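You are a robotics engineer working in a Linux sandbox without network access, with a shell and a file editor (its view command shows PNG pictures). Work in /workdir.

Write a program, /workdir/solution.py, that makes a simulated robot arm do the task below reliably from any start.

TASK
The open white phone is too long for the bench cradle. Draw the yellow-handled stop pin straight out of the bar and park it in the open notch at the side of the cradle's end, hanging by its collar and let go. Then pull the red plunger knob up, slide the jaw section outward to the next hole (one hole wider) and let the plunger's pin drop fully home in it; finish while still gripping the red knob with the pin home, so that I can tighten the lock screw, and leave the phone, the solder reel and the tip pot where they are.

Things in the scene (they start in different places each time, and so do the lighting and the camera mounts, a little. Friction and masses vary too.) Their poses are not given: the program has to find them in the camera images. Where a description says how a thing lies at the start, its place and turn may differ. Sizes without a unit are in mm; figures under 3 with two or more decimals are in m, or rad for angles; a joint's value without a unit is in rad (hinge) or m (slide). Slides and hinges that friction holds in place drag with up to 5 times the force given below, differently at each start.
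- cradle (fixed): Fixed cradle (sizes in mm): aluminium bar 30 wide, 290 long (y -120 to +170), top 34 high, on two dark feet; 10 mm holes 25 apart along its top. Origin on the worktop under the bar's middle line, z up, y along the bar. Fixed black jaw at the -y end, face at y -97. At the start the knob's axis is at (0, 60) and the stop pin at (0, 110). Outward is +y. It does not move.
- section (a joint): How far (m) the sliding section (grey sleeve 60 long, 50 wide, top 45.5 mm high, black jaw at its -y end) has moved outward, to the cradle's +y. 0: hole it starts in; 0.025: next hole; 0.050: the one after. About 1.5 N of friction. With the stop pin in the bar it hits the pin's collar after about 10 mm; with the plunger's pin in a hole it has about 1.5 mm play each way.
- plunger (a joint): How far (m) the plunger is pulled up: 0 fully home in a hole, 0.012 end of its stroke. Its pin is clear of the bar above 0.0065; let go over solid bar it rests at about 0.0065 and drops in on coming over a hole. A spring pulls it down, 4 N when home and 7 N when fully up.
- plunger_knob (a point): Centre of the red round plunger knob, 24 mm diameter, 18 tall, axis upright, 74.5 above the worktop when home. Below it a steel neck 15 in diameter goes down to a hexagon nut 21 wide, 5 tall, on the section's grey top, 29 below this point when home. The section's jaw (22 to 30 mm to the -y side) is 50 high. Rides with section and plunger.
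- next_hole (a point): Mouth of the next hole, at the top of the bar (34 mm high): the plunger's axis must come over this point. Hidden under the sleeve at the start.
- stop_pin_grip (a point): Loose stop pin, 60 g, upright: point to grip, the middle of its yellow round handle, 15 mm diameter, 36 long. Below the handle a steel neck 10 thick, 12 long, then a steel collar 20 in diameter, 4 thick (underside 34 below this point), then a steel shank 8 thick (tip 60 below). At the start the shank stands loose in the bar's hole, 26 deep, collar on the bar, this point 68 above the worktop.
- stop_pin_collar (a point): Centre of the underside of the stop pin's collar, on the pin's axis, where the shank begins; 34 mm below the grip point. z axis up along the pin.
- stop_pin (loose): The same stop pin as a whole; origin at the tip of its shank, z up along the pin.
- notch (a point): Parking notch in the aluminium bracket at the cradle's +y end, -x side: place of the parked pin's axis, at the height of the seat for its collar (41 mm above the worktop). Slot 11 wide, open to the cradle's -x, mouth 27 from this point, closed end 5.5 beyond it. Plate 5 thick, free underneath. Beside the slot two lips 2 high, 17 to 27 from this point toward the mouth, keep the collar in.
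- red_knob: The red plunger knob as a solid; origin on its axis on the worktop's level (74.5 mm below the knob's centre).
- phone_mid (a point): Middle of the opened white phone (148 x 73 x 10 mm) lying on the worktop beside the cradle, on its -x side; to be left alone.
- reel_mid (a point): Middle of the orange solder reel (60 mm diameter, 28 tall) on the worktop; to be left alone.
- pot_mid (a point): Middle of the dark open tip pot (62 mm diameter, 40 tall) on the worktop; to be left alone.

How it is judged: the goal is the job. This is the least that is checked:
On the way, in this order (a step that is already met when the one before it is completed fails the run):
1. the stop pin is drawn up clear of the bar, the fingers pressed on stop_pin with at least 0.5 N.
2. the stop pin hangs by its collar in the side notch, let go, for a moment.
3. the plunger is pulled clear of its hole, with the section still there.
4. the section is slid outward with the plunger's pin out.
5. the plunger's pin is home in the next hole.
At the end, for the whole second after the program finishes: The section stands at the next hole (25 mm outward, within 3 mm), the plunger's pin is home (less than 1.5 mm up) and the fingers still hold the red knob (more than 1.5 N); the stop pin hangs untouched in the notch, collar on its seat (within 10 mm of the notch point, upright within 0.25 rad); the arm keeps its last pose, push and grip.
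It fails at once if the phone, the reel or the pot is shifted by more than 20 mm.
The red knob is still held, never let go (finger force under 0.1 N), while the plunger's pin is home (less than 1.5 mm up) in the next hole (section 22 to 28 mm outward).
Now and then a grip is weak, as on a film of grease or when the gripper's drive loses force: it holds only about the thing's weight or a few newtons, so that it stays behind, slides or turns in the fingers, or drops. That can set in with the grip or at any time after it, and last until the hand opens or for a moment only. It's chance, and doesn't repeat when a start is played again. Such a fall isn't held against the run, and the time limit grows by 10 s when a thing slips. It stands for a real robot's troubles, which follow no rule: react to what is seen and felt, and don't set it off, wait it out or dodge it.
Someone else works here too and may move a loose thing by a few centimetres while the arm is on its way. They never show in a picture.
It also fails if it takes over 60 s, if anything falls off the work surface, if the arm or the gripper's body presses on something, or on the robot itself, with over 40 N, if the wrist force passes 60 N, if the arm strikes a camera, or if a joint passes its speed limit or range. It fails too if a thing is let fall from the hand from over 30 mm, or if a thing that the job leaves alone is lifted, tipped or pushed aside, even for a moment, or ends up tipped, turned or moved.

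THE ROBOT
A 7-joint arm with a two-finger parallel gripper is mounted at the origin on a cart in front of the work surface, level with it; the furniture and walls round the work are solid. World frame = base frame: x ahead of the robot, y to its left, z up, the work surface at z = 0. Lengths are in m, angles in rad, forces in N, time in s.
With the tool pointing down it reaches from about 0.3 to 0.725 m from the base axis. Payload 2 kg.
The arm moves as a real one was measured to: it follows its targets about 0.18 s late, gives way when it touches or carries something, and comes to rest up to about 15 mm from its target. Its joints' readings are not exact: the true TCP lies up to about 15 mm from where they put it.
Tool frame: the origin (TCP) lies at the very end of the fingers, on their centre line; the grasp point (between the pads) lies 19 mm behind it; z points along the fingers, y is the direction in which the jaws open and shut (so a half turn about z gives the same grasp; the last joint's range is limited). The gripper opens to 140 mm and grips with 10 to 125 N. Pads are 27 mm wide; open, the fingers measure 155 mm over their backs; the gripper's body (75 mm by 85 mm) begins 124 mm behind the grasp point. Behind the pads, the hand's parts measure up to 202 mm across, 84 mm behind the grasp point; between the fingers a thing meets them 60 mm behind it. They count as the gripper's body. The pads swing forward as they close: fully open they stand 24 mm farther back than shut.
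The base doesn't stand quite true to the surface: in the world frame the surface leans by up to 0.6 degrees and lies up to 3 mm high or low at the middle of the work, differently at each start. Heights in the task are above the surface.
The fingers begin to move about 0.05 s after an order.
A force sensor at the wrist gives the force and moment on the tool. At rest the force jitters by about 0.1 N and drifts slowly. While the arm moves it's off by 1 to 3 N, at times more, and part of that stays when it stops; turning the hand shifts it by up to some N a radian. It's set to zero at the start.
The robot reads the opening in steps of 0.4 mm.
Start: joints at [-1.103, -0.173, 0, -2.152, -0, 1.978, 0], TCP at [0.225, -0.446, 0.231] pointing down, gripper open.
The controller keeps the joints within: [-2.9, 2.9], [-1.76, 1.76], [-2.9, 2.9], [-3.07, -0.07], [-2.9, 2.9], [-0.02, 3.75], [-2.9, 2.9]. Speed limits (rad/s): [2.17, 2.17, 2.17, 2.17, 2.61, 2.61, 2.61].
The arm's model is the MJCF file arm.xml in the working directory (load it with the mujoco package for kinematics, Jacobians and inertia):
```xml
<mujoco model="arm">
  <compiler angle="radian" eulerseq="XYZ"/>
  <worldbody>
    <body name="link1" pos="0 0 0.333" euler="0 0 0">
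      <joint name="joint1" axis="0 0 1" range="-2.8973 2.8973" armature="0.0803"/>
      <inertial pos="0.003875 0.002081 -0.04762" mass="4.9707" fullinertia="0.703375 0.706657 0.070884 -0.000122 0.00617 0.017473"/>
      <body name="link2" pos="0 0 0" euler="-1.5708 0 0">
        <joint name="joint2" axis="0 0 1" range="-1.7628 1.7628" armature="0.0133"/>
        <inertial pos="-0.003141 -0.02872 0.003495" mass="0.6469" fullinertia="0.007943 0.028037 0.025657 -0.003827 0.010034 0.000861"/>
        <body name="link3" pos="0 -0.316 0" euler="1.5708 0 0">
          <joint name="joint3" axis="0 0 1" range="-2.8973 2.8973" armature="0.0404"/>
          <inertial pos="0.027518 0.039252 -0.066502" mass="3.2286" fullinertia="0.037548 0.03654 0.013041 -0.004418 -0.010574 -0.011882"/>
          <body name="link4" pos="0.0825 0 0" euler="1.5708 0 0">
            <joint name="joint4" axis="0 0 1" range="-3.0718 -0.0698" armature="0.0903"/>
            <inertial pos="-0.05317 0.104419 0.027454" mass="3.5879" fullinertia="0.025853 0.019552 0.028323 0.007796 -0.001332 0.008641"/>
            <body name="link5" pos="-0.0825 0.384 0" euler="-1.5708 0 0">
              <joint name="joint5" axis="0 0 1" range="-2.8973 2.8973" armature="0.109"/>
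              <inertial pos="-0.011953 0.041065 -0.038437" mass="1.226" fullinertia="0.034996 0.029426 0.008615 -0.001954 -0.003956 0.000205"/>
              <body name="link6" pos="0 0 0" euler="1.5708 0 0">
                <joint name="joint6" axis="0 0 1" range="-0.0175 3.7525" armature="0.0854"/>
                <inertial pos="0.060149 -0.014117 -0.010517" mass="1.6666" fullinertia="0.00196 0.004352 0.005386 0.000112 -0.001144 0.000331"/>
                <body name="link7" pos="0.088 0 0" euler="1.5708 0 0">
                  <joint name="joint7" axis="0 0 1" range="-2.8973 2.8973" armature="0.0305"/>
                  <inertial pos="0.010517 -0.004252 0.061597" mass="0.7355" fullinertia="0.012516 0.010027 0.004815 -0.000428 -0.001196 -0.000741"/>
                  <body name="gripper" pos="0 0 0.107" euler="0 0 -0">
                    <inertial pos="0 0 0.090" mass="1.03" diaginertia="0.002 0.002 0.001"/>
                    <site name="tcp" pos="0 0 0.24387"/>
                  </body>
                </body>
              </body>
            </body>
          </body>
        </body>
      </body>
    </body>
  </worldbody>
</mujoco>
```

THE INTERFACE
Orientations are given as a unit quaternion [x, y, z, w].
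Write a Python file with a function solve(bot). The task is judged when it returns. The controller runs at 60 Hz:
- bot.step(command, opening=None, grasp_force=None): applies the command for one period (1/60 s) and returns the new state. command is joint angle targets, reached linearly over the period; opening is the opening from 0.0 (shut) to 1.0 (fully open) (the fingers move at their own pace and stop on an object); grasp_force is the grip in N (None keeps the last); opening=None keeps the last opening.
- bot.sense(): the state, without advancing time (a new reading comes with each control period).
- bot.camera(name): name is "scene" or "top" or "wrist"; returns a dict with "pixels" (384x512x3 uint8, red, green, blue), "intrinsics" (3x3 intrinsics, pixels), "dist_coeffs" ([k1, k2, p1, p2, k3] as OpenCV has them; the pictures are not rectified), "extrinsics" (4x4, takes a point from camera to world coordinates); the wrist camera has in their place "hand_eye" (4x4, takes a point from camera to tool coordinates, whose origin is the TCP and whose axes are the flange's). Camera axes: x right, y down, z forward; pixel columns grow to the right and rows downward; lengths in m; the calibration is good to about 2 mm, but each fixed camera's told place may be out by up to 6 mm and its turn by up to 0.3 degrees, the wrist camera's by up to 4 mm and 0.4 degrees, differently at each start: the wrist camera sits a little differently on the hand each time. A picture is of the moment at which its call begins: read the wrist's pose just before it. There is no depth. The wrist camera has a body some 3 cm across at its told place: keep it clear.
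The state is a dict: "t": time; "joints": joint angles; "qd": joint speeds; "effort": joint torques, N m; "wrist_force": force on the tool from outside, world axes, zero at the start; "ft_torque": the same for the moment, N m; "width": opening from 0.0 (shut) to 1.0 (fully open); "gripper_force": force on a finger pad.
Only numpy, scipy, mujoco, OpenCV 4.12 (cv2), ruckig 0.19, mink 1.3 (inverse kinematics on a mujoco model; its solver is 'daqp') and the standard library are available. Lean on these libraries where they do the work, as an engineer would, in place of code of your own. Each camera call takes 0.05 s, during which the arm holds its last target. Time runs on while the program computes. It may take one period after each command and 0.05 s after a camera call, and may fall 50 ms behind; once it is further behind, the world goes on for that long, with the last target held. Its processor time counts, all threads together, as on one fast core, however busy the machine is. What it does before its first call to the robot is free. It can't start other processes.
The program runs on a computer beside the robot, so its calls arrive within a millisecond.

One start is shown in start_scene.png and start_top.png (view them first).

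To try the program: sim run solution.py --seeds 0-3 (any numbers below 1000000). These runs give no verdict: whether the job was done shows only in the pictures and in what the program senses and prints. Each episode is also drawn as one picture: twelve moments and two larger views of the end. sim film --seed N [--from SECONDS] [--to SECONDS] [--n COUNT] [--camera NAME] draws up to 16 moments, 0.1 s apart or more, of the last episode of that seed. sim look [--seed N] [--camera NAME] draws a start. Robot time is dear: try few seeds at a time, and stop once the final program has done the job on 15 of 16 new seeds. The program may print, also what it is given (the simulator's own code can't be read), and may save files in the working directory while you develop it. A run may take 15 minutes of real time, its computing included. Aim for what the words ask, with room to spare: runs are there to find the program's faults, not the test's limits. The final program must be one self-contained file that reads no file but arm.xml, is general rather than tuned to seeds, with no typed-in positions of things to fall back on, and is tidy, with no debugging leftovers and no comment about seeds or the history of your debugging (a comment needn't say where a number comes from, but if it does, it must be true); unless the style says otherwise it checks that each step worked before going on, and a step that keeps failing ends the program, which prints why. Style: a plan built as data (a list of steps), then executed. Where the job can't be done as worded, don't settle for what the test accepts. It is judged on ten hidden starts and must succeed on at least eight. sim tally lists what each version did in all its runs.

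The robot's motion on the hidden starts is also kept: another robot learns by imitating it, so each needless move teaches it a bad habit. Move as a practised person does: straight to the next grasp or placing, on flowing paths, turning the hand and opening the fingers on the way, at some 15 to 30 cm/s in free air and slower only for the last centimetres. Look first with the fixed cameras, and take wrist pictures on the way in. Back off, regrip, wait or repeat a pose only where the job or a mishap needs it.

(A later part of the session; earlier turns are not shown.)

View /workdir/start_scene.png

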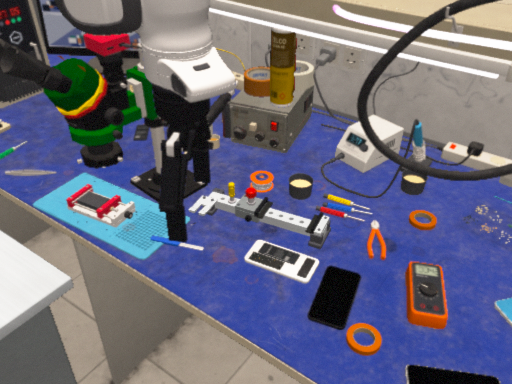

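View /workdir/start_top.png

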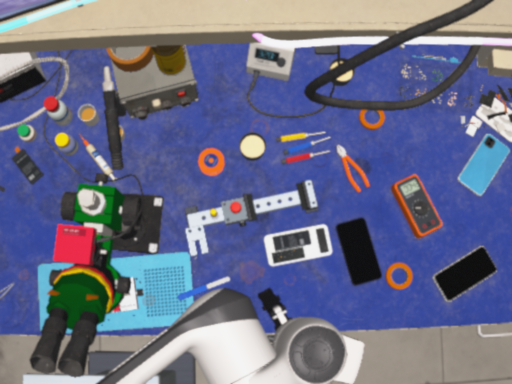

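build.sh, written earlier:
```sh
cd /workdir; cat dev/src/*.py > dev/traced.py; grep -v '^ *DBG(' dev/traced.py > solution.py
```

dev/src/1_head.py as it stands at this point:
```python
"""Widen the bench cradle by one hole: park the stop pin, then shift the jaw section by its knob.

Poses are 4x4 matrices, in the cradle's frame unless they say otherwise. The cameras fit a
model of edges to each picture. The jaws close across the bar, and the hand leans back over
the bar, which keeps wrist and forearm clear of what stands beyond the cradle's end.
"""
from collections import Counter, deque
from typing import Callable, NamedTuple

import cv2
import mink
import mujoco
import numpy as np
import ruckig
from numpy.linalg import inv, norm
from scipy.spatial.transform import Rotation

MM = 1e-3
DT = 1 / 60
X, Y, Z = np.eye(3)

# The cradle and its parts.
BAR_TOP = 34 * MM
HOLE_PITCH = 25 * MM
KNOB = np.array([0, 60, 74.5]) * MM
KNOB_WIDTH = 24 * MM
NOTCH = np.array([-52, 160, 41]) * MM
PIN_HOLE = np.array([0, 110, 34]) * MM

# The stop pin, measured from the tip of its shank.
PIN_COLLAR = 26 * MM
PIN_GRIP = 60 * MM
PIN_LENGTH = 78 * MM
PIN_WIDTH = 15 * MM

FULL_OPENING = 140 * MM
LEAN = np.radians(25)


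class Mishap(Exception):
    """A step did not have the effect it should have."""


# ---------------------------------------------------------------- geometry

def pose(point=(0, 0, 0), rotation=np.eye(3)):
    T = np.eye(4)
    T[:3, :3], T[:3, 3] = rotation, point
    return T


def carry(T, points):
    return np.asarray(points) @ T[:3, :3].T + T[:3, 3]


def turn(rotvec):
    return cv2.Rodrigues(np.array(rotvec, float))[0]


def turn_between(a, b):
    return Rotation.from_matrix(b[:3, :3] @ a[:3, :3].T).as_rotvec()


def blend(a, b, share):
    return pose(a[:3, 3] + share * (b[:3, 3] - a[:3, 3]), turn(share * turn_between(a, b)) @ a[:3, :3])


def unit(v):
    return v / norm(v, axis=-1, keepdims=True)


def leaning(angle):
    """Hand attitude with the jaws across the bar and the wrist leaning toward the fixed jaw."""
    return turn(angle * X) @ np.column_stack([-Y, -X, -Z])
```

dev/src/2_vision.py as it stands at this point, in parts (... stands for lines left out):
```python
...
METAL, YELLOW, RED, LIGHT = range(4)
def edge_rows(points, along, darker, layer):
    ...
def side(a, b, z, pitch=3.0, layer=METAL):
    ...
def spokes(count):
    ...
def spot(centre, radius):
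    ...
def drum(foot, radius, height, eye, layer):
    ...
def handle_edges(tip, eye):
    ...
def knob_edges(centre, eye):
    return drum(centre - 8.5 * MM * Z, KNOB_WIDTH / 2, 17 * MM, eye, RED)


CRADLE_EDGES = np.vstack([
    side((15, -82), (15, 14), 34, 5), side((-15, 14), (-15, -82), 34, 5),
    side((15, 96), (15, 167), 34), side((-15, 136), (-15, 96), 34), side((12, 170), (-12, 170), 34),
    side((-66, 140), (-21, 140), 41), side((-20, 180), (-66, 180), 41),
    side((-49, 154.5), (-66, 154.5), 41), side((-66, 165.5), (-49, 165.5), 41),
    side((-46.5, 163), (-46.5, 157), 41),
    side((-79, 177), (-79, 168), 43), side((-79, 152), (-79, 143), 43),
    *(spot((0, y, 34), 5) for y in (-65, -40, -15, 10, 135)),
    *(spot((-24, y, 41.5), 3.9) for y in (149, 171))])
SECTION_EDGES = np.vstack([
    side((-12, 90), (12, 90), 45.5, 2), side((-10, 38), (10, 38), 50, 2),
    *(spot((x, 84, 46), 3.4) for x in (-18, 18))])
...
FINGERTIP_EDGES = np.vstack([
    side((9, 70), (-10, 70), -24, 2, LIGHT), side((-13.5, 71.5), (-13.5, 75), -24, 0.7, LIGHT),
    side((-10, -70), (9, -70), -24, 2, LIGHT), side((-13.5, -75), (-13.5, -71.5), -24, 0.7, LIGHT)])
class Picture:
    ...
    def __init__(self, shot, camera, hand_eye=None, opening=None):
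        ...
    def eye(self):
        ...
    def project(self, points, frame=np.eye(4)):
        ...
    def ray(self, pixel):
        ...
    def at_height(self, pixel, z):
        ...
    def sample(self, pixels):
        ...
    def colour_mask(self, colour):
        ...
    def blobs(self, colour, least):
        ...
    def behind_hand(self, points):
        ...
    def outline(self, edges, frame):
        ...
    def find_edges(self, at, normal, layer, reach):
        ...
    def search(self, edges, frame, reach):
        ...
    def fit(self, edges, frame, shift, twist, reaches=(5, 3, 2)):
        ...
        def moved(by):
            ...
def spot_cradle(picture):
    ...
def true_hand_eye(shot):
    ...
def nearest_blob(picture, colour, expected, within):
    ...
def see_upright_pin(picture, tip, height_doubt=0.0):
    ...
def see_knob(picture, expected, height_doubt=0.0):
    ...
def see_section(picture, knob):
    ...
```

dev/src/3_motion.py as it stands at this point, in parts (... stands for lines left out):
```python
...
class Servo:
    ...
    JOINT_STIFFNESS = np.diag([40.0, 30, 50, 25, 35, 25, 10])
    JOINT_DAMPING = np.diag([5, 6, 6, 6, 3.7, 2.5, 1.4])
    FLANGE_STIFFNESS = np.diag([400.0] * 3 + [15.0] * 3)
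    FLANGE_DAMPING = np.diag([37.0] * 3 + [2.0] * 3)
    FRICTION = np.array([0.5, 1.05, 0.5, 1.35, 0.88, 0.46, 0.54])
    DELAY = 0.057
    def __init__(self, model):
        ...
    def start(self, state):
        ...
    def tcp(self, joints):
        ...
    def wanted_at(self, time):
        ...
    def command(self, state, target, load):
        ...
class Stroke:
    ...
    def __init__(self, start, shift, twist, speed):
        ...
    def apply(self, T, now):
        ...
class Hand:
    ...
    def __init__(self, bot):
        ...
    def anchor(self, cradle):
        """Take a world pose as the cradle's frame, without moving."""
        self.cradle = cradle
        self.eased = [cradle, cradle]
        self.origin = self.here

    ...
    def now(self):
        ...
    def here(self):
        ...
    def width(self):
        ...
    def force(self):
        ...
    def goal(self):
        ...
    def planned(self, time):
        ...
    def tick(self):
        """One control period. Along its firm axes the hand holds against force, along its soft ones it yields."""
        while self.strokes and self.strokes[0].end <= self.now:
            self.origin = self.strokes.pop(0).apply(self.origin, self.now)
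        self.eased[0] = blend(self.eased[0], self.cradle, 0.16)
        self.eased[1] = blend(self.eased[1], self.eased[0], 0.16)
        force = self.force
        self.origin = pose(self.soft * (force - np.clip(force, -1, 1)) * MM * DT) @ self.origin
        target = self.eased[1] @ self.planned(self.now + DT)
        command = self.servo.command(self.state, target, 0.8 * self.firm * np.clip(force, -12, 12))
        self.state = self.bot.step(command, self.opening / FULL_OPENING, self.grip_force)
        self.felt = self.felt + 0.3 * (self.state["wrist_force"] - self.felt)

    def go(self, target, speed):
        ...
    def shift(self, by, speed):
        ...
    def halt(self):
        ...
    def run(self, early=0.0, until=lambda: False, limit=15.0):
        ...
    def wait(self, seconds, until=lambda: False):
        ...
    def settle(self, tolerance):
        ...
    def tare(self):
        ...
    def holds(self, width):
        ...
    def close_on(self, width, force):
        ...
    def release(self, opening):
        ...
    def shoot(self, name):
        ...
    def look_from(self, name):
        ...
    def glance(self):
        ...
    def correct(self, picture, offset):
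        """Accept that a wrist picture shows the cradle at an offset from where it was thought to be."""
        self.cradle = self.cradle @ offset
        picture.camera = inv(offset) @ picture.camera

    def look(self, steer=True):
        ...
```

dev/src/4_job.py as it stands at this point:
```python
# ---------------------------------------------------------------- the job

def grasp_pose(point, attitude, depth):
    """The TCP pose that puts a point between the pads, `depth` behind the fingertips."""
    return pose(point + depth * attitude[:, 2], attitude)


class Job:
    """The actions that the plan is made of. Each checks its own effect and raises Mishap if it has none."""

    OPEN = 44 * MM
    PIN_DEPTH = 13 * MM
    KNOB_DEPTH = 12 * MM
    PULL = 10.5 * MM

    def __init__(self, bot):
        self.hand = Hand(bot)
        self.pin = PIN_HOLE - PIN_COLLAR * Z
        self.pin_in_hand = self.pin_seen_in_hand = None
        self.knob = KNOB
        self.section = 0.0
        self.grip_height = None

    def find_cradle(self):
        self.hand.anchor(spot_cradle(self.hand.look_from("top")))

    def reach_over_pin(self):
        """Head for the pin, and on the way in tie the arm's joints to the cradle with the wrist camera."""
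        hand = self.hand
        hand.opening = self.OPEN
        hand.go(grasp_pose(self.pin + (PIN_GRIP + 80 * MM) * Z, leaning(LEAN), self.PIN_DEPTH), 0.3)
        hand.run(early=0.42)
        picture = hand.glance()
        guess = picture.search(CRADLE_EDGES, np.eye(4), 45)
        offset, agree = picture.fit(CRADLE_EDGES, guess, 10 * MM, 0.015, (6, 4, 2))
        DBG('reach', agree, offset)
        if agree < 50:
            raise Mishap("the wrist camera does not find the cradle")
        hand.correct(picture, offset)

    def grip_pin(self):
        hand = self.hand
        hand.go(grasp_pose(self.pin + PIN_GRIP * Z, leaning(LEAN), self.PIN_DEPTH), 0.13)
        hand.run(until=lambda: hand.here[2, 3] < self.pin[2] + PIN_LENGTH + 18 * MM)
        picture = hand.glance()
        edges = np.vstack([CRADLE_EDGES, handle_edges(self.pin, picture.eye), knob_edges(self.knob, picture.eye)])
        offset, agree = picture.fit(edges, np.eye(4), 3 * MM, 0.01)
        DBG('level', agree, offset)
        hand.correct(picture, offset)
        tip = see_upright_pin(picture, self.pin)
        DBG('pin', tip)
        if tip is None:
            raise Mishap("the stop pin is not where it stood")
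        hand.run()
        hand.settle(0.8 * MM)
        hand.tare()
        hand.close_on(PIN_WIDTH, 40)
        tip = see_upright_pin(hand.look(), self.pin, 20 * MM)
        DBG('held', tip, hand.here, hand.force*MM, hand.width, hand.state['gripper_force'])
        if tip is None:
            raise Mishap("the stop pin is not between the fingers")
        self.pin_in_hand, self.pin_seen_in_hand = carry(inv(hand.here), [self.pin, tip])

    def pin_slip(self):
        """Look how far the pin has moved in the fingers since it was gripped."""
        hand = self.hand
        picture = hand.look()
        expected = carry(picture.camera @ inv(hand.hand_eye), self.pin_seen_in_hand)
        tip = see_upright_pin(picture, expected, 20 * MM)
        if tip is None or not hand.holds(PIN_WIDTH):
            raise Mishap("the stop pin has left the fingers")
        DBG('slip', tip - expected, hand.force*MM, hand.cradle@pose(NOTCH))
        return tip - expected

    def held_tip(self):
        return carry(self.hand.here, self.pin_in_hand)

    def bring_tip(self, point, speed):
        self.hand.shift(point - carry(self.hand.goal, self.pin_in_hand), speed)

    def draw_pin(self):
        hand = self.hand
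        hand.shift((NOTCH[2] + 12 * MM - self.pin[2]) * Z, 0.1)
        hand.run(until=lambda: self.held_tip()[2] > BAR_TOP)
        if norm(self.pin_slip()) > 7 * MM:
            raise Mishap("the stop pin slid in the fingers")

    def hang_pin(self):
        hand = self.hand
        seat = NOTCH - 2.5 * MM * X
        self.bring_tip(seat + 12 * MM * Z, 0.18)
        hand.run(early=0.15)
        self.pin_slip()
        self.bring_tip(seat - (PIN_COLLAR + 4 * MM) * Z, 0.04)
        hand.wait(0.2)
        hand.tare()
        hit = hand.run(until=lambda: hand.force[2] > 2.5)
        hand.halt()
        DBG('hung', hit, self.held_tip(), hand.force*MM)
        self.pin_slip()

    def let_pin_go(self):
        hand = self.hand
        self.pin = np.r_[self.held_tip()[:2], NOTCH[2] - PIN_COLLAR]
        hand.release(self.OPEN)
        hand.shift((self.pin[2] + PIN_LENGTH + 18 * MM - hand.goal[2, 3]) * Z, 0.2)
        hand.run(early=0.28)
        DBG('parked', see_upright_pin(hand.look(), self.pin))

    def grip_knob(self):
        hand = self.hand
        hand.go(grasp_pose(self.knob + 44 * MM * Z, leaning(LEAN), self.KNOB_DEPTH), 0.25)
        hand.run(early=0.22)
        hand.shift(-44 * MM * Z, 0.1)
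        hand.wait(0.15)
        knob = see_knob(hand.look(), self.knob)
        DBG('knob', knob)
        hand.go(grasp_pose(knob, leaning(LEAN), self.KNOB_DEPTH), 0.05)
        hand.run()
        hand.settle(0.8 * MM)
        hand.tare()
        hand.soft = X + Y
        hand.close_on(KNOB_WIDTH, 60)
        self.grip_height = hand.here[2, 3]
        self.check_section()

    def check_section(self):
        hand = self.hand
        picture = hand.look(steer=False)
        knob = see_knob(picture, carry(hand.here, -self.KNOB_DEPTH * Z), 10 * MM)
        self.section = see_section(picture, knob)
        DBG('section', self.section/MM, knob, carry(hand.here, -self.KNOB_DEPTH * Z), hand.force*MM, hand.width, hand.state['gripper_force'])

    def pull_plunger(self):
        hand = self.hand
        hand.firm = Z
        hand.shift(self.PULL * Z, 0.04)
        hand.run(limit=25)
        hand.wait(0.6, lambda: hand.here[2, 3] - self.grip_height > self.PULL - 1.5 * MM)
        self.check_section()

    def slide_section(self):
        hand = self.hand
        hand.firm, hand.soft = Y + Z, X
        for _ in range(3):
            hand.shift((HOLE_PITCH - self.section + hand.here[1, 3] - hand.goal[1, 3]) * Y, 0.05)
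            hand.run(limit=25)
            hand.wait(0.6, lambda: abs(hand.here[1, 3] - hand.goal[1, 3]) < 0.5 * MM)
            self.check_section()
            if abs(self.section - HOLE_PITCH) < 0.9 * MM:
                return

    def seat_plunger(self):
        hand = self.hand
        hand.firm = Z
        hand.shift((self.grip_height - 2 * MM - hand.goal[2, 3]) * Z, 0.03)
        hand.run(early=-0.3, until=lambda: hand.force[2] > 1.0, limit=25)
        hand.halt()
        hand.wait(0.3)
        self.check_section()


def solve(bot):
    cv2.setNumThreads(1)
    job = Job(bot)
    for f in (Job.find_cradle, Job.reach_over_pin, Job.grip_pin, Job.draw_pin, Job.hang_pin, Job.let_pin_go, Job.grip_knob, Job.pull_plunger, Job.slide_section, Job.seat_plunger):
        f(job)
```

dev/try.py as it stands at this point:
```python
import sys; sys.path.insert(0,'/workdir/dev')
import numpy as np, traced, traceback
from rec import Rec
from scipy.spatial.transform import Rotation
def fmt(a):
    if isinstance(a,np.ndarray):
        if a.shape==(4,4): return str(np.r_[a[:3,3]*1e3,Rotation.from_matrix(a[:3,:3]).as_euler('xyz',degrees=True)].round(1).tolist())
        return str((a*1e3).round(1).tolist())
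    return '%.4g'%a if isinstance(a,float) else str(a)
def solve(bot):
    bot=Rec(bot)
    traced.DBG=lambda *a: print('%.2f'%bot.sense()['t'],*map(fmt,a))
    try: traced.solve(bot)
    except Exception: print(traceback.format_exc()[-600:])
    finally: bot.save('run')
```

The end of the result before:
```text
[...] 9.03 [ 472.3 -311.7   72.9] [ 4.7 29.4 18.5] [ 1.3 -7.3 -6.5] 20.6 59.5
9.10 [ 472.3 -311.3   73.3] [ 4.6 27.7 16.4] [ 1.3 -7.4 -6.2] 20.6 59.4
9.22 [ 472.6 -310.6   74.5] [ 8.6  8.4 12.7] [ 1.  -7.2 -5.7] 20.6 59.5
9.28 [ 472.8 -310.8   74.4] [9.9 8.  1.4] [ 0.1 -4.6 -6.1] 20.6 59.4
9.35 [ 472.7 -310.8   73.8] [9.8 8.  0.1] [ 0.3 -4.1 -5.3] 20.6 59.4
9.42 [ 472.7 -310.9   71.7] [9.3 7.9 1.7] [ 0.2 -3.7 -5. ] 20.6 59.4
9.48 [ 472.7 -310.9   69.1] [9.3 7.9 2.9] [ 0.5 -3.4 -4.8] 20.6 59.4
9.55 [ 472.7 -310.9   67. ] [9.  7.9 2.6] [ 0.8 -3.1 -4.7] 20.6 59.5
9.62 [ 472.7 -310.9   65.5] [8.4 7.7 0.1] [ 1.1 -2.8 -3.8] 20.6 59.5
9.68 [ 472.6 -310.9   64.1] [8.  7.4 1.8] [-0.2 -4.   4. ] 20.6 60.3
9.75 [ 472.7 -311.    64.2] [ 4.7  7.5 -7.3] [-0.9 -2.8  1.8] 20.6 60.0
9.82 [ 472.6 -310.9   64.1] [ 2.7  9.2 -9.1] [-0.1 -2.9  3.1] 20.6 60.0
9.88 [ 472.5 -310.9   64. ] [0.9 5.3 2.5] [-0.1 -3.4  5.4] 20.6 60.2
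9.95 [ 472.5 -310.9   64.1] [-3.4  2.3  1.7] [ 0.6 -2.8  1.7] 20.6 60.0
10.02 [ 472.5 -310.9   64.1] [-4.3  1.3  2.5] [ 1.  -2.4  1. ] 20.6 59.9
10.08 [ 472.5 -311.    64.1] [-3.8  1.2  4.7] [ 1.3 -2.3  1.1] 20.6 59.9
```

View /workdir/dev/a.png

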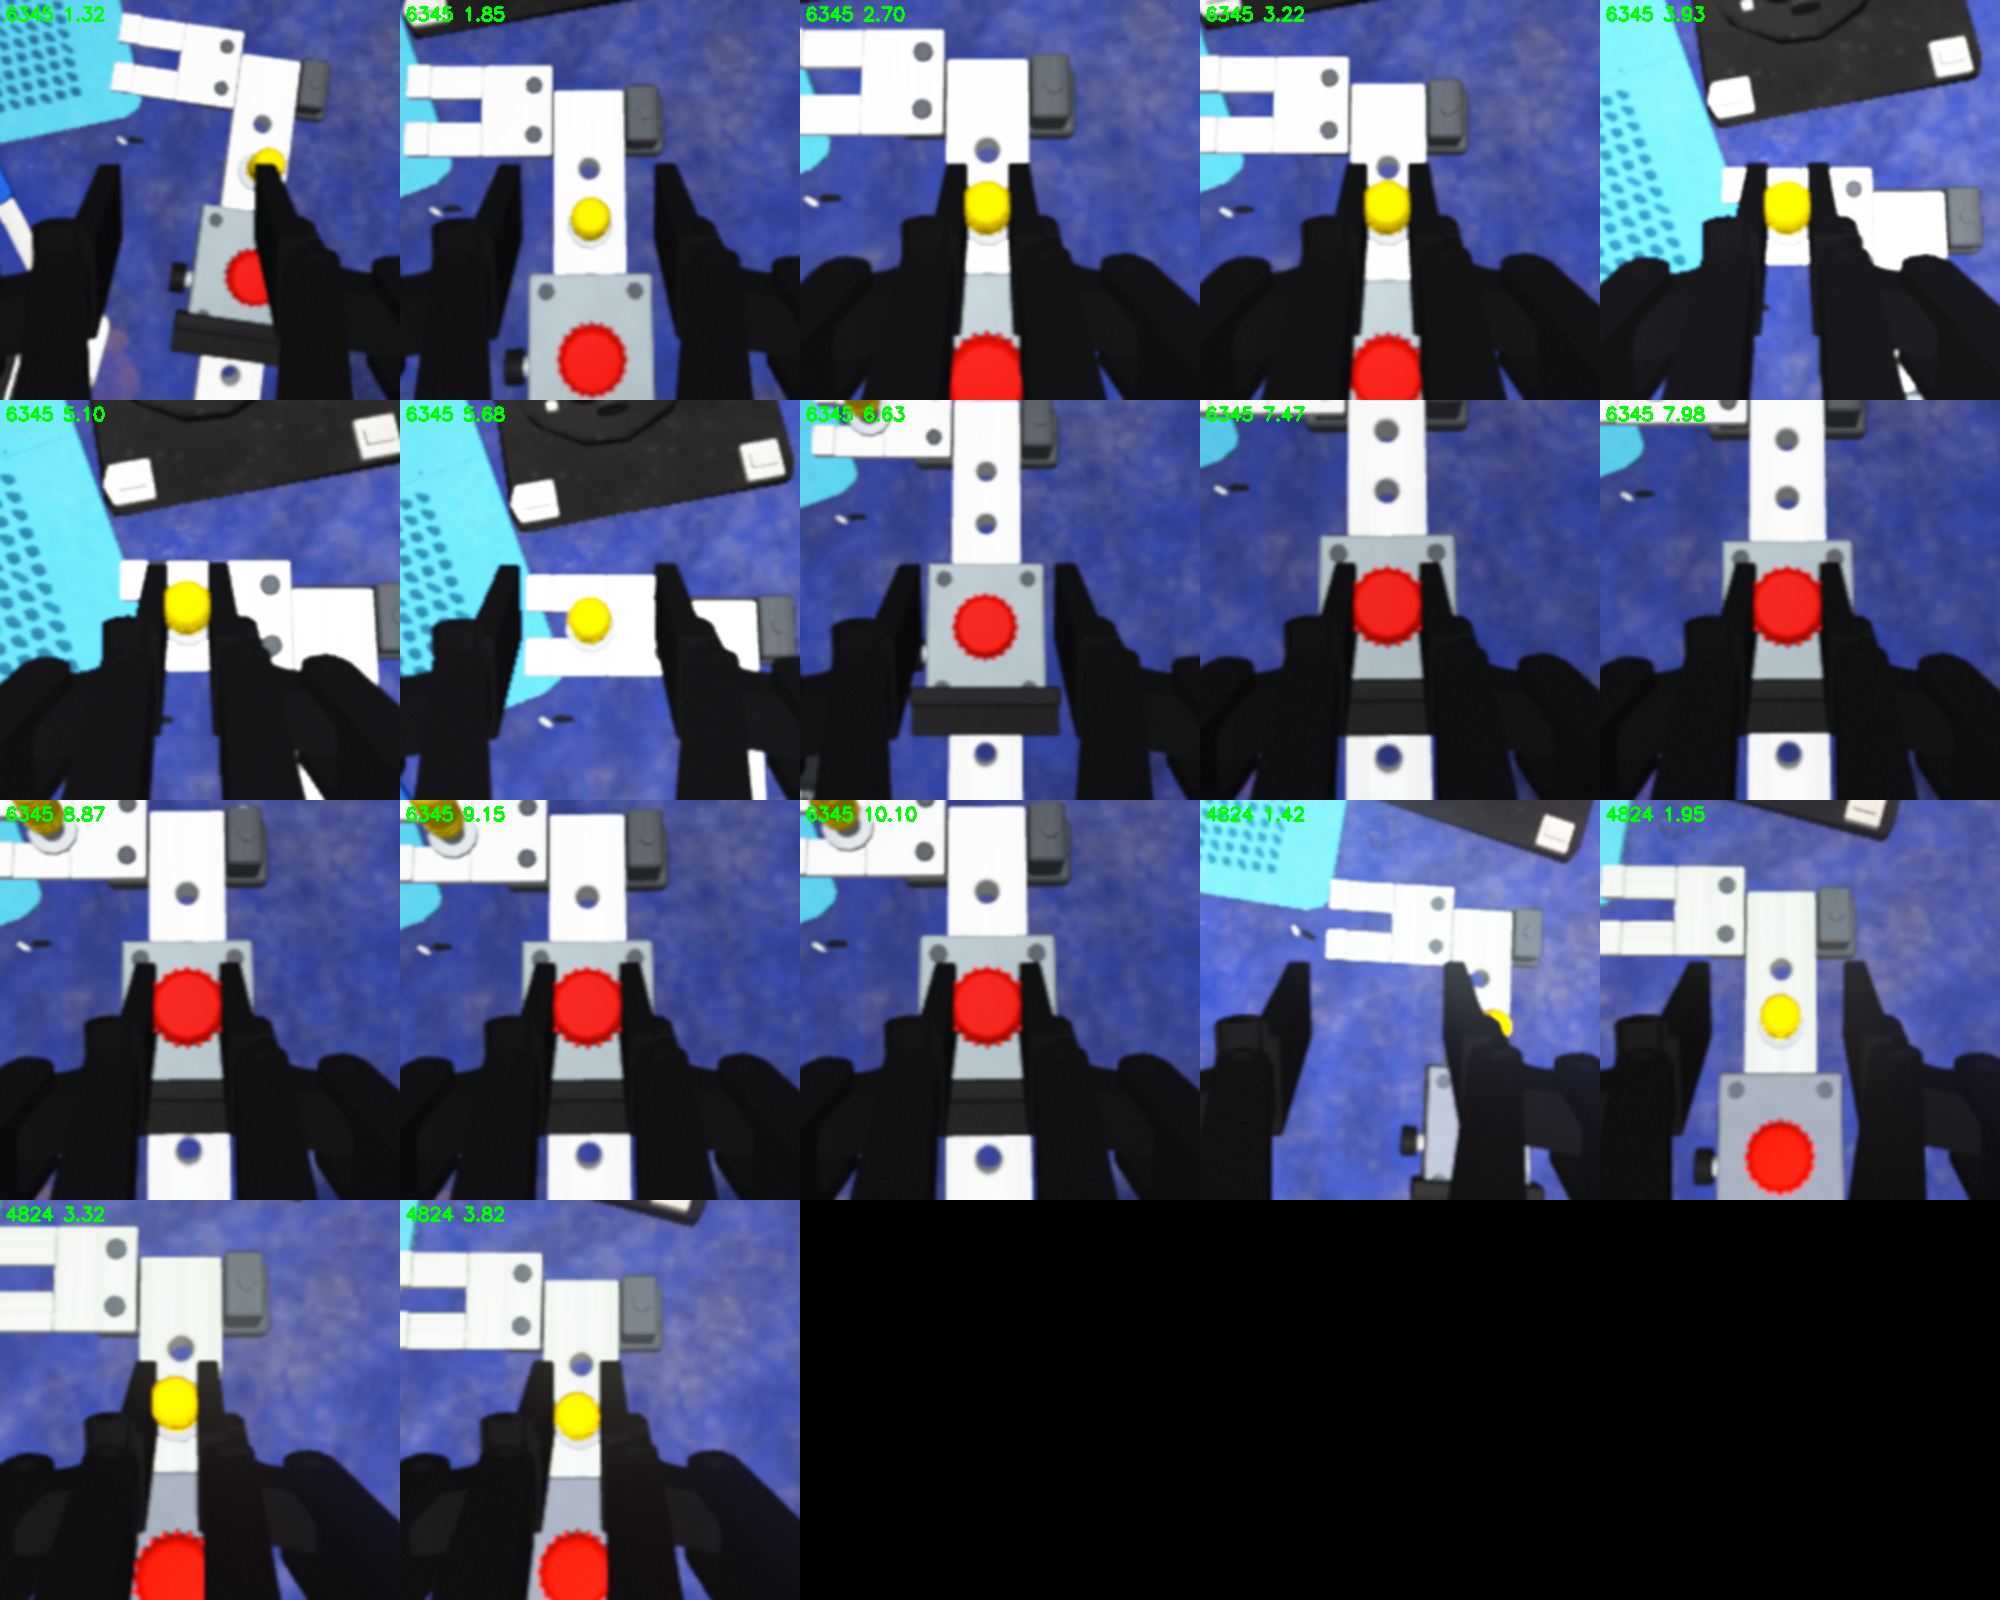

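```bash
cd /workdir; python3 - <<'E'
def sub(f,*pairs):
    s=open(f).read()
    for a,b in pairs:
        assert s.count(a)==1,a
        s=s.replace(a,b)
    open(f,'w').write(s)
sub('dev/src/1_head.py',('''def blend(a, b, share):
    return pose(a[:3, 3] + share * (b[:3, 3] - a[:3, 3]), turn(share * turn_between(a, b)) @ a[:3, :3])


''',''),("KNOB_WIDTH = 24 * MM\n","KNOB_WIDTH = 24 * MM\nPLUNGER_ON_BAR = 6.5 * MM\n"))
sub('dev/src/2_vision.py',("KNOB_WIDTH / 2, 17","11.8 * MM, 17"))
sub('dev/src/3_motion.py',("        self.eased = [cradle, cradle]\n",""),
('''        self.eased[0] = blend(self.eased[0], self.cradle, 0.16)
        self.eased[1] = blend(self.eased[1], self.eased[0], 0.16)
''',''),("self.eased[1] @","self.cradle @"),
('''        self.cradle = self.cradle @ offset
        picture.camera = inv(offset) @ picture.camera
''','''        goal, back = self.goal, inv(offset)
        self.cradle = self.cradle @ offset
        picture.camera, self.origin = back @ picture.camera, back @ self.origin
        for stroke in self.strokes:
            stroke.shift, stroke.twist = back[:3, :3] @ stroke.shift, back[:3, :3] @ stroke.twist
        self.go(goal, 0.1)
'''))
E
cat > dev/src/4_job.py <<'E'
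# ---------------------------------------------------------------- the job

def grasp_pose(point, attitude, depth):
    """The TCP pose that puts a point between the pads, `depth` behind the fingertips."""
    return pose(point + depth * attitude[:, 2], attitude)


def is_parked(tip):
    return tip is not None and norm((tip - NOTCH)[:2]) < 7.5 * MM


class Job:
    """The actions that the plan is made of. Each checks its own effect and raises Mishap if it has none."""

    OPEN = 44 * MM
    PIN_DEPTH, PIN_FORCE = 13 * MM, 40
    KNOB_DEPTH, KNOB_FORCE = 12 * MM, 60
    CARRY_HEIGHT = NOTCH[2] + 10 * MM
    PULL = 10 * MM

    def __init__(self, bot):
        self.hand = Hand(bot)
        self.pin = PIN_HOLE - PIN_COLLAR * Z
        self.pin_in_hand = self.pin_seen_in_hand = None
        self.knob = KNOB
        self.knob_seen_in_hand = self.home_height = None
        self.section = 0.0

    def find_cradle(self):
        self.hand.anchor(spot_cradle(self.hand.look_from("top")))

    def reach_over_pin(self):
        """Head for the pin, and on the way in tie the arm's joints to the cradle with the wrist camera."""
        hand = self.hand
        hand.opening = self.OPEN
        hand.go(grasp_pose(self.pin + (PIN_GRIP + 80 * MM) * Z, leaning(LEAN), self.PIN_DEPTH), 0.3)
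        hand.run(early=0.42)
        picture = hand.glance()
        guess = picture.search(CRADLE_EDGES, np.eye(4), 50)
        offset, agree = picture.fit(CRADLE_EDGES, guess, 10 * MM, 0.015, (6, 4, 2))
        DBG('reach', agree, offset)
        if agree < 50:
            raise Mishap("the wrist camera does not find the cradle")
        hand.correct(picture, offset)

    def grip_pin(self):
        hand = self.hand
        hand.go(grasp_pose(self.pin + PIN_GRIP * Z, leaning(LEAN), self.PIN_DEPTH), 0.13)
        hand.run(until=lambda: hand.here[2, 3] < self.pin[2] + PIN_LENGTH + 18 * MM)
        picture = hand.glance()
        edges = np.vstack([CRADLE_EDGES, handle_edges(self.pin, picture.eye), knob_edges(self.knob, picture.eye)])
        offset, agree = picture.fit(edges, np.eye(4), 3 * MM, 0.01)
        DBG('level', agree, offset)
        hand.correct(picture, offset)
        if see_upright_pin(picture, self.pin) is None:
            raise Mishap("the stop pin is not where it stood")
        hand.run()
        hand.settle(1.5 * MM)
        hand.tare()
        hand.close_on(PIN_WIDTH, self.PIN_FORCE)
        tip = see_upright_pin(hand.look(), self.pin, 20 * MM)
        DBG('held', tip, hand.here, hand.force*MM, hand.width, hand.state['gripper_force'])
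        if tip is None:
            raise Mishap("the stop pin is not between the fingers")
        self.pin_in_hand, self.pin_seen_in_hand = carry(inv(hand.here), [self.pin, tip])

    def check_pin_held(self):
        """Look whether the pin has moved in the fingers since it was gripped."""
        hand = self.hand
        picture = hand.look()
        expected = carry(picture.camera @ inv(hand.hand_eye), self.pin_seen_in_hand)
        tip = see_upright_pin(picture, expected, 20 * MM)
        if tip is None or not hand.holds(PIN_WIDTH):
            raise Mishap("the stop pin has left the fingers")
        DBG('slip', tip - expected, hand.force*MM, hand.state['gripper_force'])
        if norm(tip - expected) > 7 * MM:
            raise Mishap("the stop pin slid in the fingers")

    def held_tip(self):
        return carry(self.hand.here, self.pin_in_hand)

    def bring_tip(self, point, speed):
        self.hand.shift(point - carry(self.hand.goal, self.pin_in_hand), speed)

    def draw_pin(self):
        hand = self.hand
        hand.shift((self.CARRY_HEIGHT - self.pin[2]) * Z, 0.1)
        hand.run(until=lambda: self.held_tip()[2] > BAR_TOP)
        self.check_pin_held()

    def hang_pin(self):
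        hand = self.hand
        seat = NOTCH - 2.5 * MM * X
        self.bring_tip(np.r_[seat[:2], self.CARRY_HEIGHT], 0.18)
        hand.run(early=0.15)
        self.check_pin_held()
        self.bring_tip(seat - (PIN_COLLAR + 4 * MM) * Z, 0.04)
        hand.wait(0.2)
        hand.tare()
        hit = hand.run(until=lambda: hand.force[2] > 2.5)
        hand.halt()
        DBG('hung', hit, self.held_tip(), hand.force*MM)
        if self.held_tip()[2] > NOTCH[2] - PIN_COLLAR + 5 * MM:
            raise Mishap("the stop pin's shank missed the slot")

    def rise_off_pin(self):
        hand = self.hand
        hand.release(self.OPEN)
        hand.shift((self.pin[2] + PIN_LENGTH + 18 * MM - hand.goal[2, 3]) * Z, 0.2)
        hand.run(early=0.28)

    def let_pin_go(self):
        self.pin = np.r_[self.held_tip()[:2], NOTCH[2] - PIN_COLLAR]
        self.rise_off_pin()
        tip = see_upright_pin(self.hand.look(), self.pin)
        DBG('parked', tip)
        if not is_parked(tip):
            raise Mishap("the stop pin does not hang in the notch")

    def recover_pin(self):
        hand = self.hand
        hand.run()
        hand.release(self.OPEN)
        hand.wait(0.1)
        if see_upright_pin(hand.look(), PIN_HOLE - PIN_COLLAR * Z) is not None:
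            return "grip the stop pin"
        hand.go(pose((-0.03, 0.1, 0.18), leaning(LEAN)), 0.2)
        hand.run()
        for _ in range(3):
            hand.look(), hand.look_from("top"), hand.look_from("scene"), hand.wait(0.7)

    def grip_knob(self):
        hand = self.hand
        if norm((hand.here[:3, 3] - self.knob)[:2]) > 35 * MM:
            hand.go(grasp_pose(self.knob + 46 * MM * Z, leaning(LEAN), self.KNOB_DEPTH), 0.25)
            hand.run(early=0.25)
            hand.shift(-46 * MM * Z, 0.1)
            hand.wait(0.18)
        self.knob = see_knob(hand.look(), self.knob)
        hand.go(grasp_pose(self.knob, leaning(LEAN), self.KNOB_DEPTH), 0.08)
        hand.run()
        hand.settle(1.5 * MM)
        hand.tare()
        hand.soft = X + Y
        hand.close_on(KNOB_WIDTH, self.KNOB_FORCE)
        self.home_height = hand.here[2, 3] - (self.knob - KNOB)[2]
        self.knob_seen_in_hand = self.look_at_knob()

    def look_at_knob(self):
        """See where knob and section are; returns the knob's place in the tool frame."""
        hand = self.hand
        picture = hand.look(steer=False)
        self.knob = see_knob(picture, carry(hand.here, -self.KNOB_DEPTH * Z), 10 * MM)
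        self.section = see_section(picture, self.knob)
        DBG('section', self.section/MM, self.knob, carry(hand.here, -self.KNOB_DEPTH * Z), hand.force*MM, hand.state['gripper_force'])
        return carry(hand.hand_eye @ inv(picture.camera), self.knob)

    def check_knob_held(self):
        if norm(self.look_at_knob() - self.knob_seen_in_hand) > 3.5 * MM or not self.hand.holds(KNOB_WIDTH):
            raise Mishap("the knob slid in the fingers")

    def pull_plunger(self):
        hand = self.hand
        hand.firm = Z
        hand.shift((self.home_height + self.PULL - hand.goal[2, 3]) * Z, 0.04)
        hand.run(limit=25)
        risen = hand.wait(0.8, lambda: hand.here[2, 3] - self.home_height > self.PULL - 1.5 * MM)
        self.check_knob_held()
        if not risen or hand.force[2] > -3:
            raise Mishap("the plunger did not come up")

    def slide_section(self):
        hand = self.hand
        hand.firm, hand.soft = Y + Z, X
        for _ in range(4):
            hand.shift((HOLE_PITCH - self.section + hand.here[1, 3] - hand.goal[1, 3]) * Y, 0.05)
            hand.run(limit=25)
            hand.wait(0.6, lambda: abs(hand.here[1, 3] - hand.goal[1, 3]) < 0.5 * MM)
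            self.check_knob_held()
            if abs(self.section - HOLE_PITCH) < 0.9 * MM:
                return
        raise Mishap("the section does not come to the next hole")

    def seat_plunger(self):
        hand = self.hand
        hand.firm = Z
        hand.shift((self.home_height - 2 * MM - hand.goal[2, 3]) * Z, 0.03)
        hand.run(early=-0.3, until=lambda: hand.force[2] > 1.0, limit=25)
        hand.halt()
        hand.wait(0.3)
        self.look_at_knob()
        if not self.is_home():
            raise Mishap("the plunger's pin is not home in the next hole")

    def is_home(self):
        return abs(self.section - HOLE_PITCH) < 2.5 * MM and (self.knob - KNOB)[2] < PLUNGER_ON_BAR / 2

    def recover_knob(self):
        hand = self.hand
        hand.halt()
        hand.wait(0.1)
        self.look_at_knob()
        if self.is_home() and hand.holds(KNOB_WIDTH):
            return "seat the plunger"
        hand.release(self.OPEN)
        self.look_at_knob()
        on_bar = (self.knob - KNOB)[2] > PLUNGER_ON_BAR / 2
        self.knob = KNOB + self.section * Y + on_bar * PLUNGER_ON_BAR * Z
        return "grip the knob"


class Step(NamedTuple):
    """If the action fails, `recover` makes things safe and names the step to go on from."""
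    name: str
    action: Callable
    recover: Callable = None


PLAN = [
    Step("find the cradle", Job.find_cradle),
    Step("reach over the stop pin", Job.reach_over_pin),
    Step("grip the stop pin", Job.grip_pin, Job.recover_pin),
    Step("draw the stop pin", Job.draw_pin, Job.recover_pin),
    Step("hang the stop pin", Job.hang_pin, Job.recover_pin),
    Step("let the stop pin go", Job.let_pin_go, Job.recover_pin),
    Step("grip the knob", Job.grip_knob, Job.recover_knob),
    Step("pull the plunger", Job.pull_plunger, Job.recover_knob),
    Step("slide the section", Job.slide_section, Job.recover_knob),
    Step("seat the plunger", Job.seat_plunger, Job.recover_knob),
]
TRIES = 4


def solve(bot):
    cv2.setNumThreads(1)
    job = Job(bot)
    names = [step.name for step in PLAN]
    failures = Counter()
    index = 0
    while index < len(PLAN):
        step = PLAN[index]
        try:
            step.action(job)
            index += 1
        except Mishap as mishap:
            print(f"Could not {step.name}: {mishap}.")
            failures[step.name] += 1
            if failures[step.name] == TRIES:
                return
            if step.recover:
                index = names.index(step.recover(job))
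    print("Done.")
E
python3 - <<'E'
s=open('/workdir/dev/try.py').read()
s=s.replace("finally: bot.save('run')","""finally:
        bot.save('run')
        w=[round(b[1]['t'],2) for a,b in zip(bot.log,bot.log[1:]) if b[2]==0 and a[1]['gripper_force']>=25>b[1]['gripper_force']]
        if w: print('FORCE LOSS at',w)""")
open('/workdir/dev/try.py','w').write(s)
E
sh dev/build.sh; sim run dev/try.py --seeds 1-8 | grep -v drawn
```

```text
seed 1: ran (11.23 s)
  peaks (forces smoothed over 0.04 s; joint_speed as a share of its limit): {'wrist_N': 9.98, 'joint_speed': 0.57}
  printed:
    1.47 reach 96 [-3.2, -24.8, -2.0, 0.1, -0.0, -0.4]
    2.00 level 212 [0.5, 2.0, -1.9, -0.6, 0.8, 0.2]
    2.77 held [-0.3, 110.8, 4.3] [-0.2, 114.1, 54.3, 180.0, 24.9, -90.0] [-0.1, -0.2, 0.6] 0.013 39.58
    3.27 slip [0.0, 0.0, 0.4] [-0.0, -0.3, -0.2] 39.6
    3.98 slip [-0.1, 0.1, -2.1] [-1.6, 0.7, -0.8] 39.6
    5.05 hung True [-54.2, 160.0, 14.3] [-0.5, -1.3, 5.3]
    5.63 parked [-53.7, 158.9, 15.0]
    7.40 section 0.6484 [-0.2, 61.3, 76.3] [0.6, 61.4, 74.6] [-0.2, -0.3, 2.3] 59.91
    7.90 section 0.9134 [-0.1, 61.5, 85.0] [0.6, 61.3, 85.8] [0.8, 0.3, -5.1] 59.07
    8.65 section 23.44 [-0.4, 84.4, 85.2] [0.9, 85.7, 84.8] [0.8, -4.8, -6.3] 59.33
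    8.98 section 25.16 [-0.4, 86.1, 85.2] [0.9, 87.1, 84.6] [0.9, -5.3, -6.3] 59.34
    9.93 section 25.65 [-0.2, 86.4, 76.7] [0.8, 86.7, 75.0] [0.6, -1.0, 2.2] 59.75
    Done.
    saved run_4824
seed 2: ran (10.88 s)
  peaks (forces smoothed over 0.04 s; joint_speed as a share of its limit): {'wrist_N': 9.22, 'joint_speed': 0.44}
  printed:
    1.52 reach 145 [-4.1, -20.8, -0.9, -0.6, -0.8, -0.9]
    2.05 level 210 [-1.0, 1.8, -2.1, 0.1, 0.6, 0.2]
    2.82 held [0.6, 110.9, 1.8] [0.9, 114.0, 55.0, -180.0, 24.9, -90.1] [0.2, 0.1, 0.7] 0.013 39.82
    3.32 slip [0.0, 0.0, 0.6] [0.3, -0.5, 0.2] 39.83
    4.03 slip [-0.1, -0.0, -1.7] [-0.8, 1.3, 0.4] 39.83
    5.08 hung True [-54.3, 160.0, 15.1] [-0.6, -0.7, 4.3]
    5.67 parked [-52.5, 159.9, 15.0]
    7.43 section 0.1408 [0.0, 60.4, 75.5] [0.2, 60.1, 74.3] [-0.8, -1.0, 1.5] 59.79
    7.92 section 0.04123 [0.1, 60.5, 84.6] [0.3, 59.9, 85.5] [0.3, -1.1, -5.5] 59.02
    8.67 section 24.37 [0.2, 84.8, 84.0] [0.4, 85.5, 84.3] [1.7, -4.3, -6.5] 59.19
    9.58 section 25.4 [0.0, 85.6, 74.4] [0.1, 85.4, 74.7] [1.8, -1.1, 0.0] 59.47
    Done.
    saved run_9933
seed 3: ran (11.33 s)
  peaks (forces smoothed over 0.04 s; joint_speed as a share of its limit): {'wrist_N': 7.93, 'joint_speed': 0.55}
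  printed:
    1.32 reach 120 [-5.5, -13.6, -2.7, -0.5, -0.8, -0.8]
    1.85 level 202 [0.7, 3.0, -3.1, 0.1, 0.6, 0.2]
    2.65 held [-0.2, 110.5, 4.3] [0.0, 113.7, 54.7, 180.0, 24.9, -90.1] [-0.0, -0.2, 0.2] 0.013 39.57
    3.15 slip [0.1, -0.0, 0.7] [-0.4, -0.5, -0.4] 39.65
    3.87 slip [-0.0, 0.1, -2.2] [-0.7, 0.8, -0.3] 39.67
    4.95 hung True [-54.3, 160.3, 14.2] [-0.9, -0.2, 4.4]
    5.53 parked [-53.2, 158.8, 15.0]
    7.30 section 0.1713 [-0.1, 61.1, 72.9] [0.6, 61.0, 74.6] [0.4, -0.5, 2.3] 60.13
    7.80 section 0.6192 [-0.1, 61.4, 82.1] [0.6, 60.9, 85.9] [0.9, -0.3, -5.3] 59.25
    9.08 section 25.32 [0.1, 86.2, 82.5] [0.8, 85.2, 84.8] [0.7, 2.2, -6.4] 59.2
    10.03 section 24.01 [0.1, 84.9, 74.1] [0.7, 84.9, 75.0] [0.8, -0.4, 1.6] 59.88
    Done.
    saved run_9306
seed 4: ran (11.63 s)
  peaks (forces smoothed over 0.04 s; joint_speed as a share of its limit): {'wrist_N': 8.13, 'joint_speed': 0.53}
  printed:
    1.63 reach 118 [6.2, -20.9, 1.7, -0.4, -0.3, -0.4]
    2.15 level 194 [0.4, 3.1, -2.8, -0.1, 0.2, 0.3]
    2.93 held [0.5, 110.8, 6.3] [0.6, 114.3, 54.0, 180.0, 24.9, -90.0] [0.1, 0.1, 0.6] 0.013 39.88
    3.43 slip [0.0, -0.0, 0.8] [0.6, 0.1, 0.2] 39.89
    4.15 slip [-0.1, -0.0, -0.8] [-0.8, 0.8, -0.7] 39.88
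    5.20 hung True [-54.2, 160.0, 15.4] [-0.4, -0.3, 3.4]
    5.78 parked [-53.0, 159.4, 15.0]
    7.55 section 0.9084 [0.0, 61.7, 74.5] [0.3, 61.4, 74.6] [-0.5, -0.4, 2.5] 60.37
    8.05 section 1.005 [0.1, 62.0, 84.4] [0.4, 61.5, 86.0] [0.5, 0.1, -5.5] 59.46
    9.40 section 25.23 [0.2, 86.5, 84.1] [0.6, 86.0, 84.5] [0.3, 0.2, -6.2] 59.39
    10.33 section 25.28 [0.1, 86.2, 74.0] [0.3, 86.1, 74.8] [2.2, -0.1, 0.9] 59.9
    Done.
    saved run_658
seed 5: ran (11.13 s, 0.05 s of it while the program computed)
  peaks (forces smoothed over 0.04 s; joint_speed as a share of its limit): {'wrist_N': 11.39, 'joint_speed': 0.42}
  printed:
    1.28 reach 152 [-1.4, -17.5, -1.1, -0.5, -0.4, -0.2]
    1.82 level 212 [0.5, 2.9, -3.6, 0.5, 0.3, 0.2]
    2.58 held [0.4, 110.8, 2.7] [0.6, 114.1, 54.6, -180.0, 24.9, -90.1] [0.1, -0.1, 0.8] 0.013 39.66
    3.08 slip [0.0, -0.0, 1.3] [0.6, -0.4, 0.2] 39.67
    3.80 slip [-0.0, 0.0, -0.3] [-0.7, 1.0, -0.1] 39.68
    4.88 hung True [-54.4, 160.1, 13.9] [-1.2, -0.1, 5.2]
    5.47 parked [-52.4, 158.7, 15.0]
    7.23 section -0.01739 [0.0, 61.1, 75.4] [0.4, 60.9, 74.3] [-0.3, -0.3, 2.4] 59.73
    7.73 section -0.03734 [0.2, 61.3, 85.9] [0.5, 60.9, 85.6] [0.7, -0.4, -5.3] 58.92
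    8.63 section 23.56 [0.1, 85.0, 82.4] [0.7, 85.7, 84.2] [1.0, -7.2, -6.0] 59.26
    8.90 section 24.69 [0.1, 86.2, 82.2] [0.7, 86.9, 84.4] [1.5, -7.4, -5.9] 59.23
    9.78 section 24.8 [-0.0, 86.1, 75.1] [0.7, 86.1, 74.7] [0.5, -1.3, 1.4] 59.48
    Done.
    saved run_7058
seed 6: ran (14.97 s)
  peaks (forces smoothed over 0.04 s; joint_speed as a share of its limit): {'wrist_N': 8.13, 'joint_speed': 0.52}
  printed:
    1.43 reach 125 [-3.2, -18.1, 3.0, -0.9, 0.0, -0.9]
    1.97 level 216 [0.6, 2.7, -2.4, 0.1, 0.5, 0.2]
    2.73 held [0.2, 110.7, 3.4] [0.3, 113.8, 54.8, 180.0, 24.9, -90.0] [0.2, -0.2, 0.7] 0.01264 39.7
    3.23 slip [-0.0, 0.1, 0.4] [0.3, -0.0, 0.6] 39.81
    3.95 slip [-0.0, 0.1, -2.0] [-1.1, 0.6, -0.2] 39.81
    5.00 hung True [-54.3, 159.9, 14.9] [-0.4, -1.6, 4.2]
    5.58 parked [-52.5, 158.9, 15.0]
    7.35 section 0.101 [0.0, 60.7, 77.5] [0.3, 60.8, 74.6] [-0.5, -0.4, 2.4] 60.23
    7.85 section 0.663 [-0.1, 60.9, 87.9] [0.4, 60.7, 86.1] [0.8, -0.3, -5.5] 59.34
    9.17 section 25.25 [-0.1, 85.6, 87.2] [0.6, 85.5, 84.6] [0.7, 0.0, -6.3] 59.3
    10.10 section 24.93 [0.1, 85.4, 78.5] [0.4, 85.7, 75.1] [2.2, -0.5, 1.0] 59.8
    Could not seat the plunger: the plunger's pin is not home in the next hole.
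    10.25 section 24.89 [-0.1, 85.5, 77.9] [0.5, 85.7, 75.1] [1.4, -0.5, -1.1] 59.87
    10.40 section 25.1 [0.1, 85.4, 78.5] [0.0, 86.1, 74.8] [0.3, 0.2, -0.7] 0
    Could not grip the knob: the fingers stopped at 20 mm, not at 24 mm.
    11.20 section 25.13 [-0.1, 85.6, 75.6] [-0.1, 84.8, 82.0] [0.4, -0.2, 0.2] 62.17
    11.35 section 25.3 [0.1, 85.6, 76.0] [-0.1, 84.9, 82.0] [0.2, 0.4, -1.2] 0
    12.08 section 24.85 [0.0, 85.5, 77.3] [0.1, 85.4, 73.7] [-0.8, -0.2, 0.2] 59.58
    12.57 section 25.41 [-0.1, 85.6, 87.3] [0.1, 85.2, 84.3] [0.3, 0.1, -5.5] 58.98
    12.80 section 25.41 [-0.2, 85.6, 86.7] [0.1, 85.2, 82.9] [0.2, 0.1, -6.2] 59.06
    13.67 section 24.86 [-0.0, 85.5, 75.9] [-0.1, 85.4, 73.8] [1.7, -1.0, -1.5] 59.49
    Done.
    saved run_2589
seed 7: ran (11.27 s)
  peaks (forces smoothed over 0.04 s; joint_speed as a share of its limit): {'wrist_N': 8.33, 'joint_speed': 0.47}
  printed:
    1.58 reach 125 [0.4, -18.1, -1.2, 0.2, -1.0, -1.0]
    2.12 level 220 [-0.3, 3.1, -2.0, -0.3, 0.7, 0.3]
    2.88 held [0.1, 110.5, 7.8] [0.4, 114.2, 53.9, -180.0, 24.9, -90.1] [0.0, -0.2, 0.8] 0.013 39.69
    3.38 slip [0.1, 0.1, 0.0] [0.3, -0.6, 0.2] 39.74
    4.10 slip [0.0, 0.1, -2.1] [-0.7, 0.6, -0.3] 39.74
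    5.17 hung True [-54.4, 160.1, 14.4] [-0.5, -1.3, 5.1]
    5.75 parked [-53.4, 159.1, 15.0]
    7.52 section 0.5451 [-0.1, 61.4, 75.3] [0.2, 61.2, 74.4] [-0.2, -0.3, 1.9] 59.98
    8.02 section 0.4137 [-0.1, 61.6, 85.6] [0.3, 61.2, 85.9] [1.0, 0.0, -5.5] 59.13
    8.77 section 24.03 [-0.2, 85.5, 82.8] [0.5, 86.2, 84.2] [1.8, -2.5, -6.5] 59.28
    9.05 section 25.15 [-0.4, 86.6, 83.6] [0.4, 86.8, 84.4] [1.4, -2.7, -6.5] 59.25
    9.97 section 25.66 [-0.2, 86.7, 74.3] [0.3, 86.7, 74.8] [0.3, -0.3, 1.8] 59.78
    Done.
    saved run_5181
seed 8: ran (11.58 s)
  peaks (forces smoothed over 0.04 s; joint_speed as a share of its limit): {'wrist_N': 8.99, 'joint_speed': 0.57}
  printed:
    1.48 reach 103 [-4.2, -13.8, -1.0, 0.8, -0.7, -1.0]
    2.02 level 192 [0.2, 2.0, -3.3, -1.2, 0.9, 0.5]
    2.80 held [-0.1, 110.8, 5.2] [0.2, 113.8, 54.1, 180.0, 24.9, -90.0] [-0.5, -0.2, 0.4] 0.013 39.74
    3.30 slip [0.1, 0.0, 0.3] [-0.4, -0.4, -0.3] 39.72
    4.02 slip [-0.0, 0.1, -3.1] [-1.0, 0.5, -0.8] 39.72
    5.10 hung True [-54.3, 159.9, 13.9] [-0.3, -0.5, 4.6]
    5.68 parked [-52.9, 159.3, 15.0]
    7.45 section 0.5693 [0.2, 61.1, 76.7] [0.5, 61.4, 74.7] [-0.2, -0.7, 2.2] 59.84
    7.95 section 0.3559 [0.1, 61.3, 85.8] [0.6, 61.3, 85.9] [0.9, -0.1, -5.4] 59
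    9.32 section 25.8 [0.1, 87.0, 85.6] [0.6, 86.7, 84.9] [0.8, 1.2, -6.4] 58.95
    10.28 section 26.19 [-0.1, 86.8, 76.0] [0.4, 87.1, 75.0] [2.1, 0.0, 0.2] 59.41
    Done.
    saved run_5082
8 run
```

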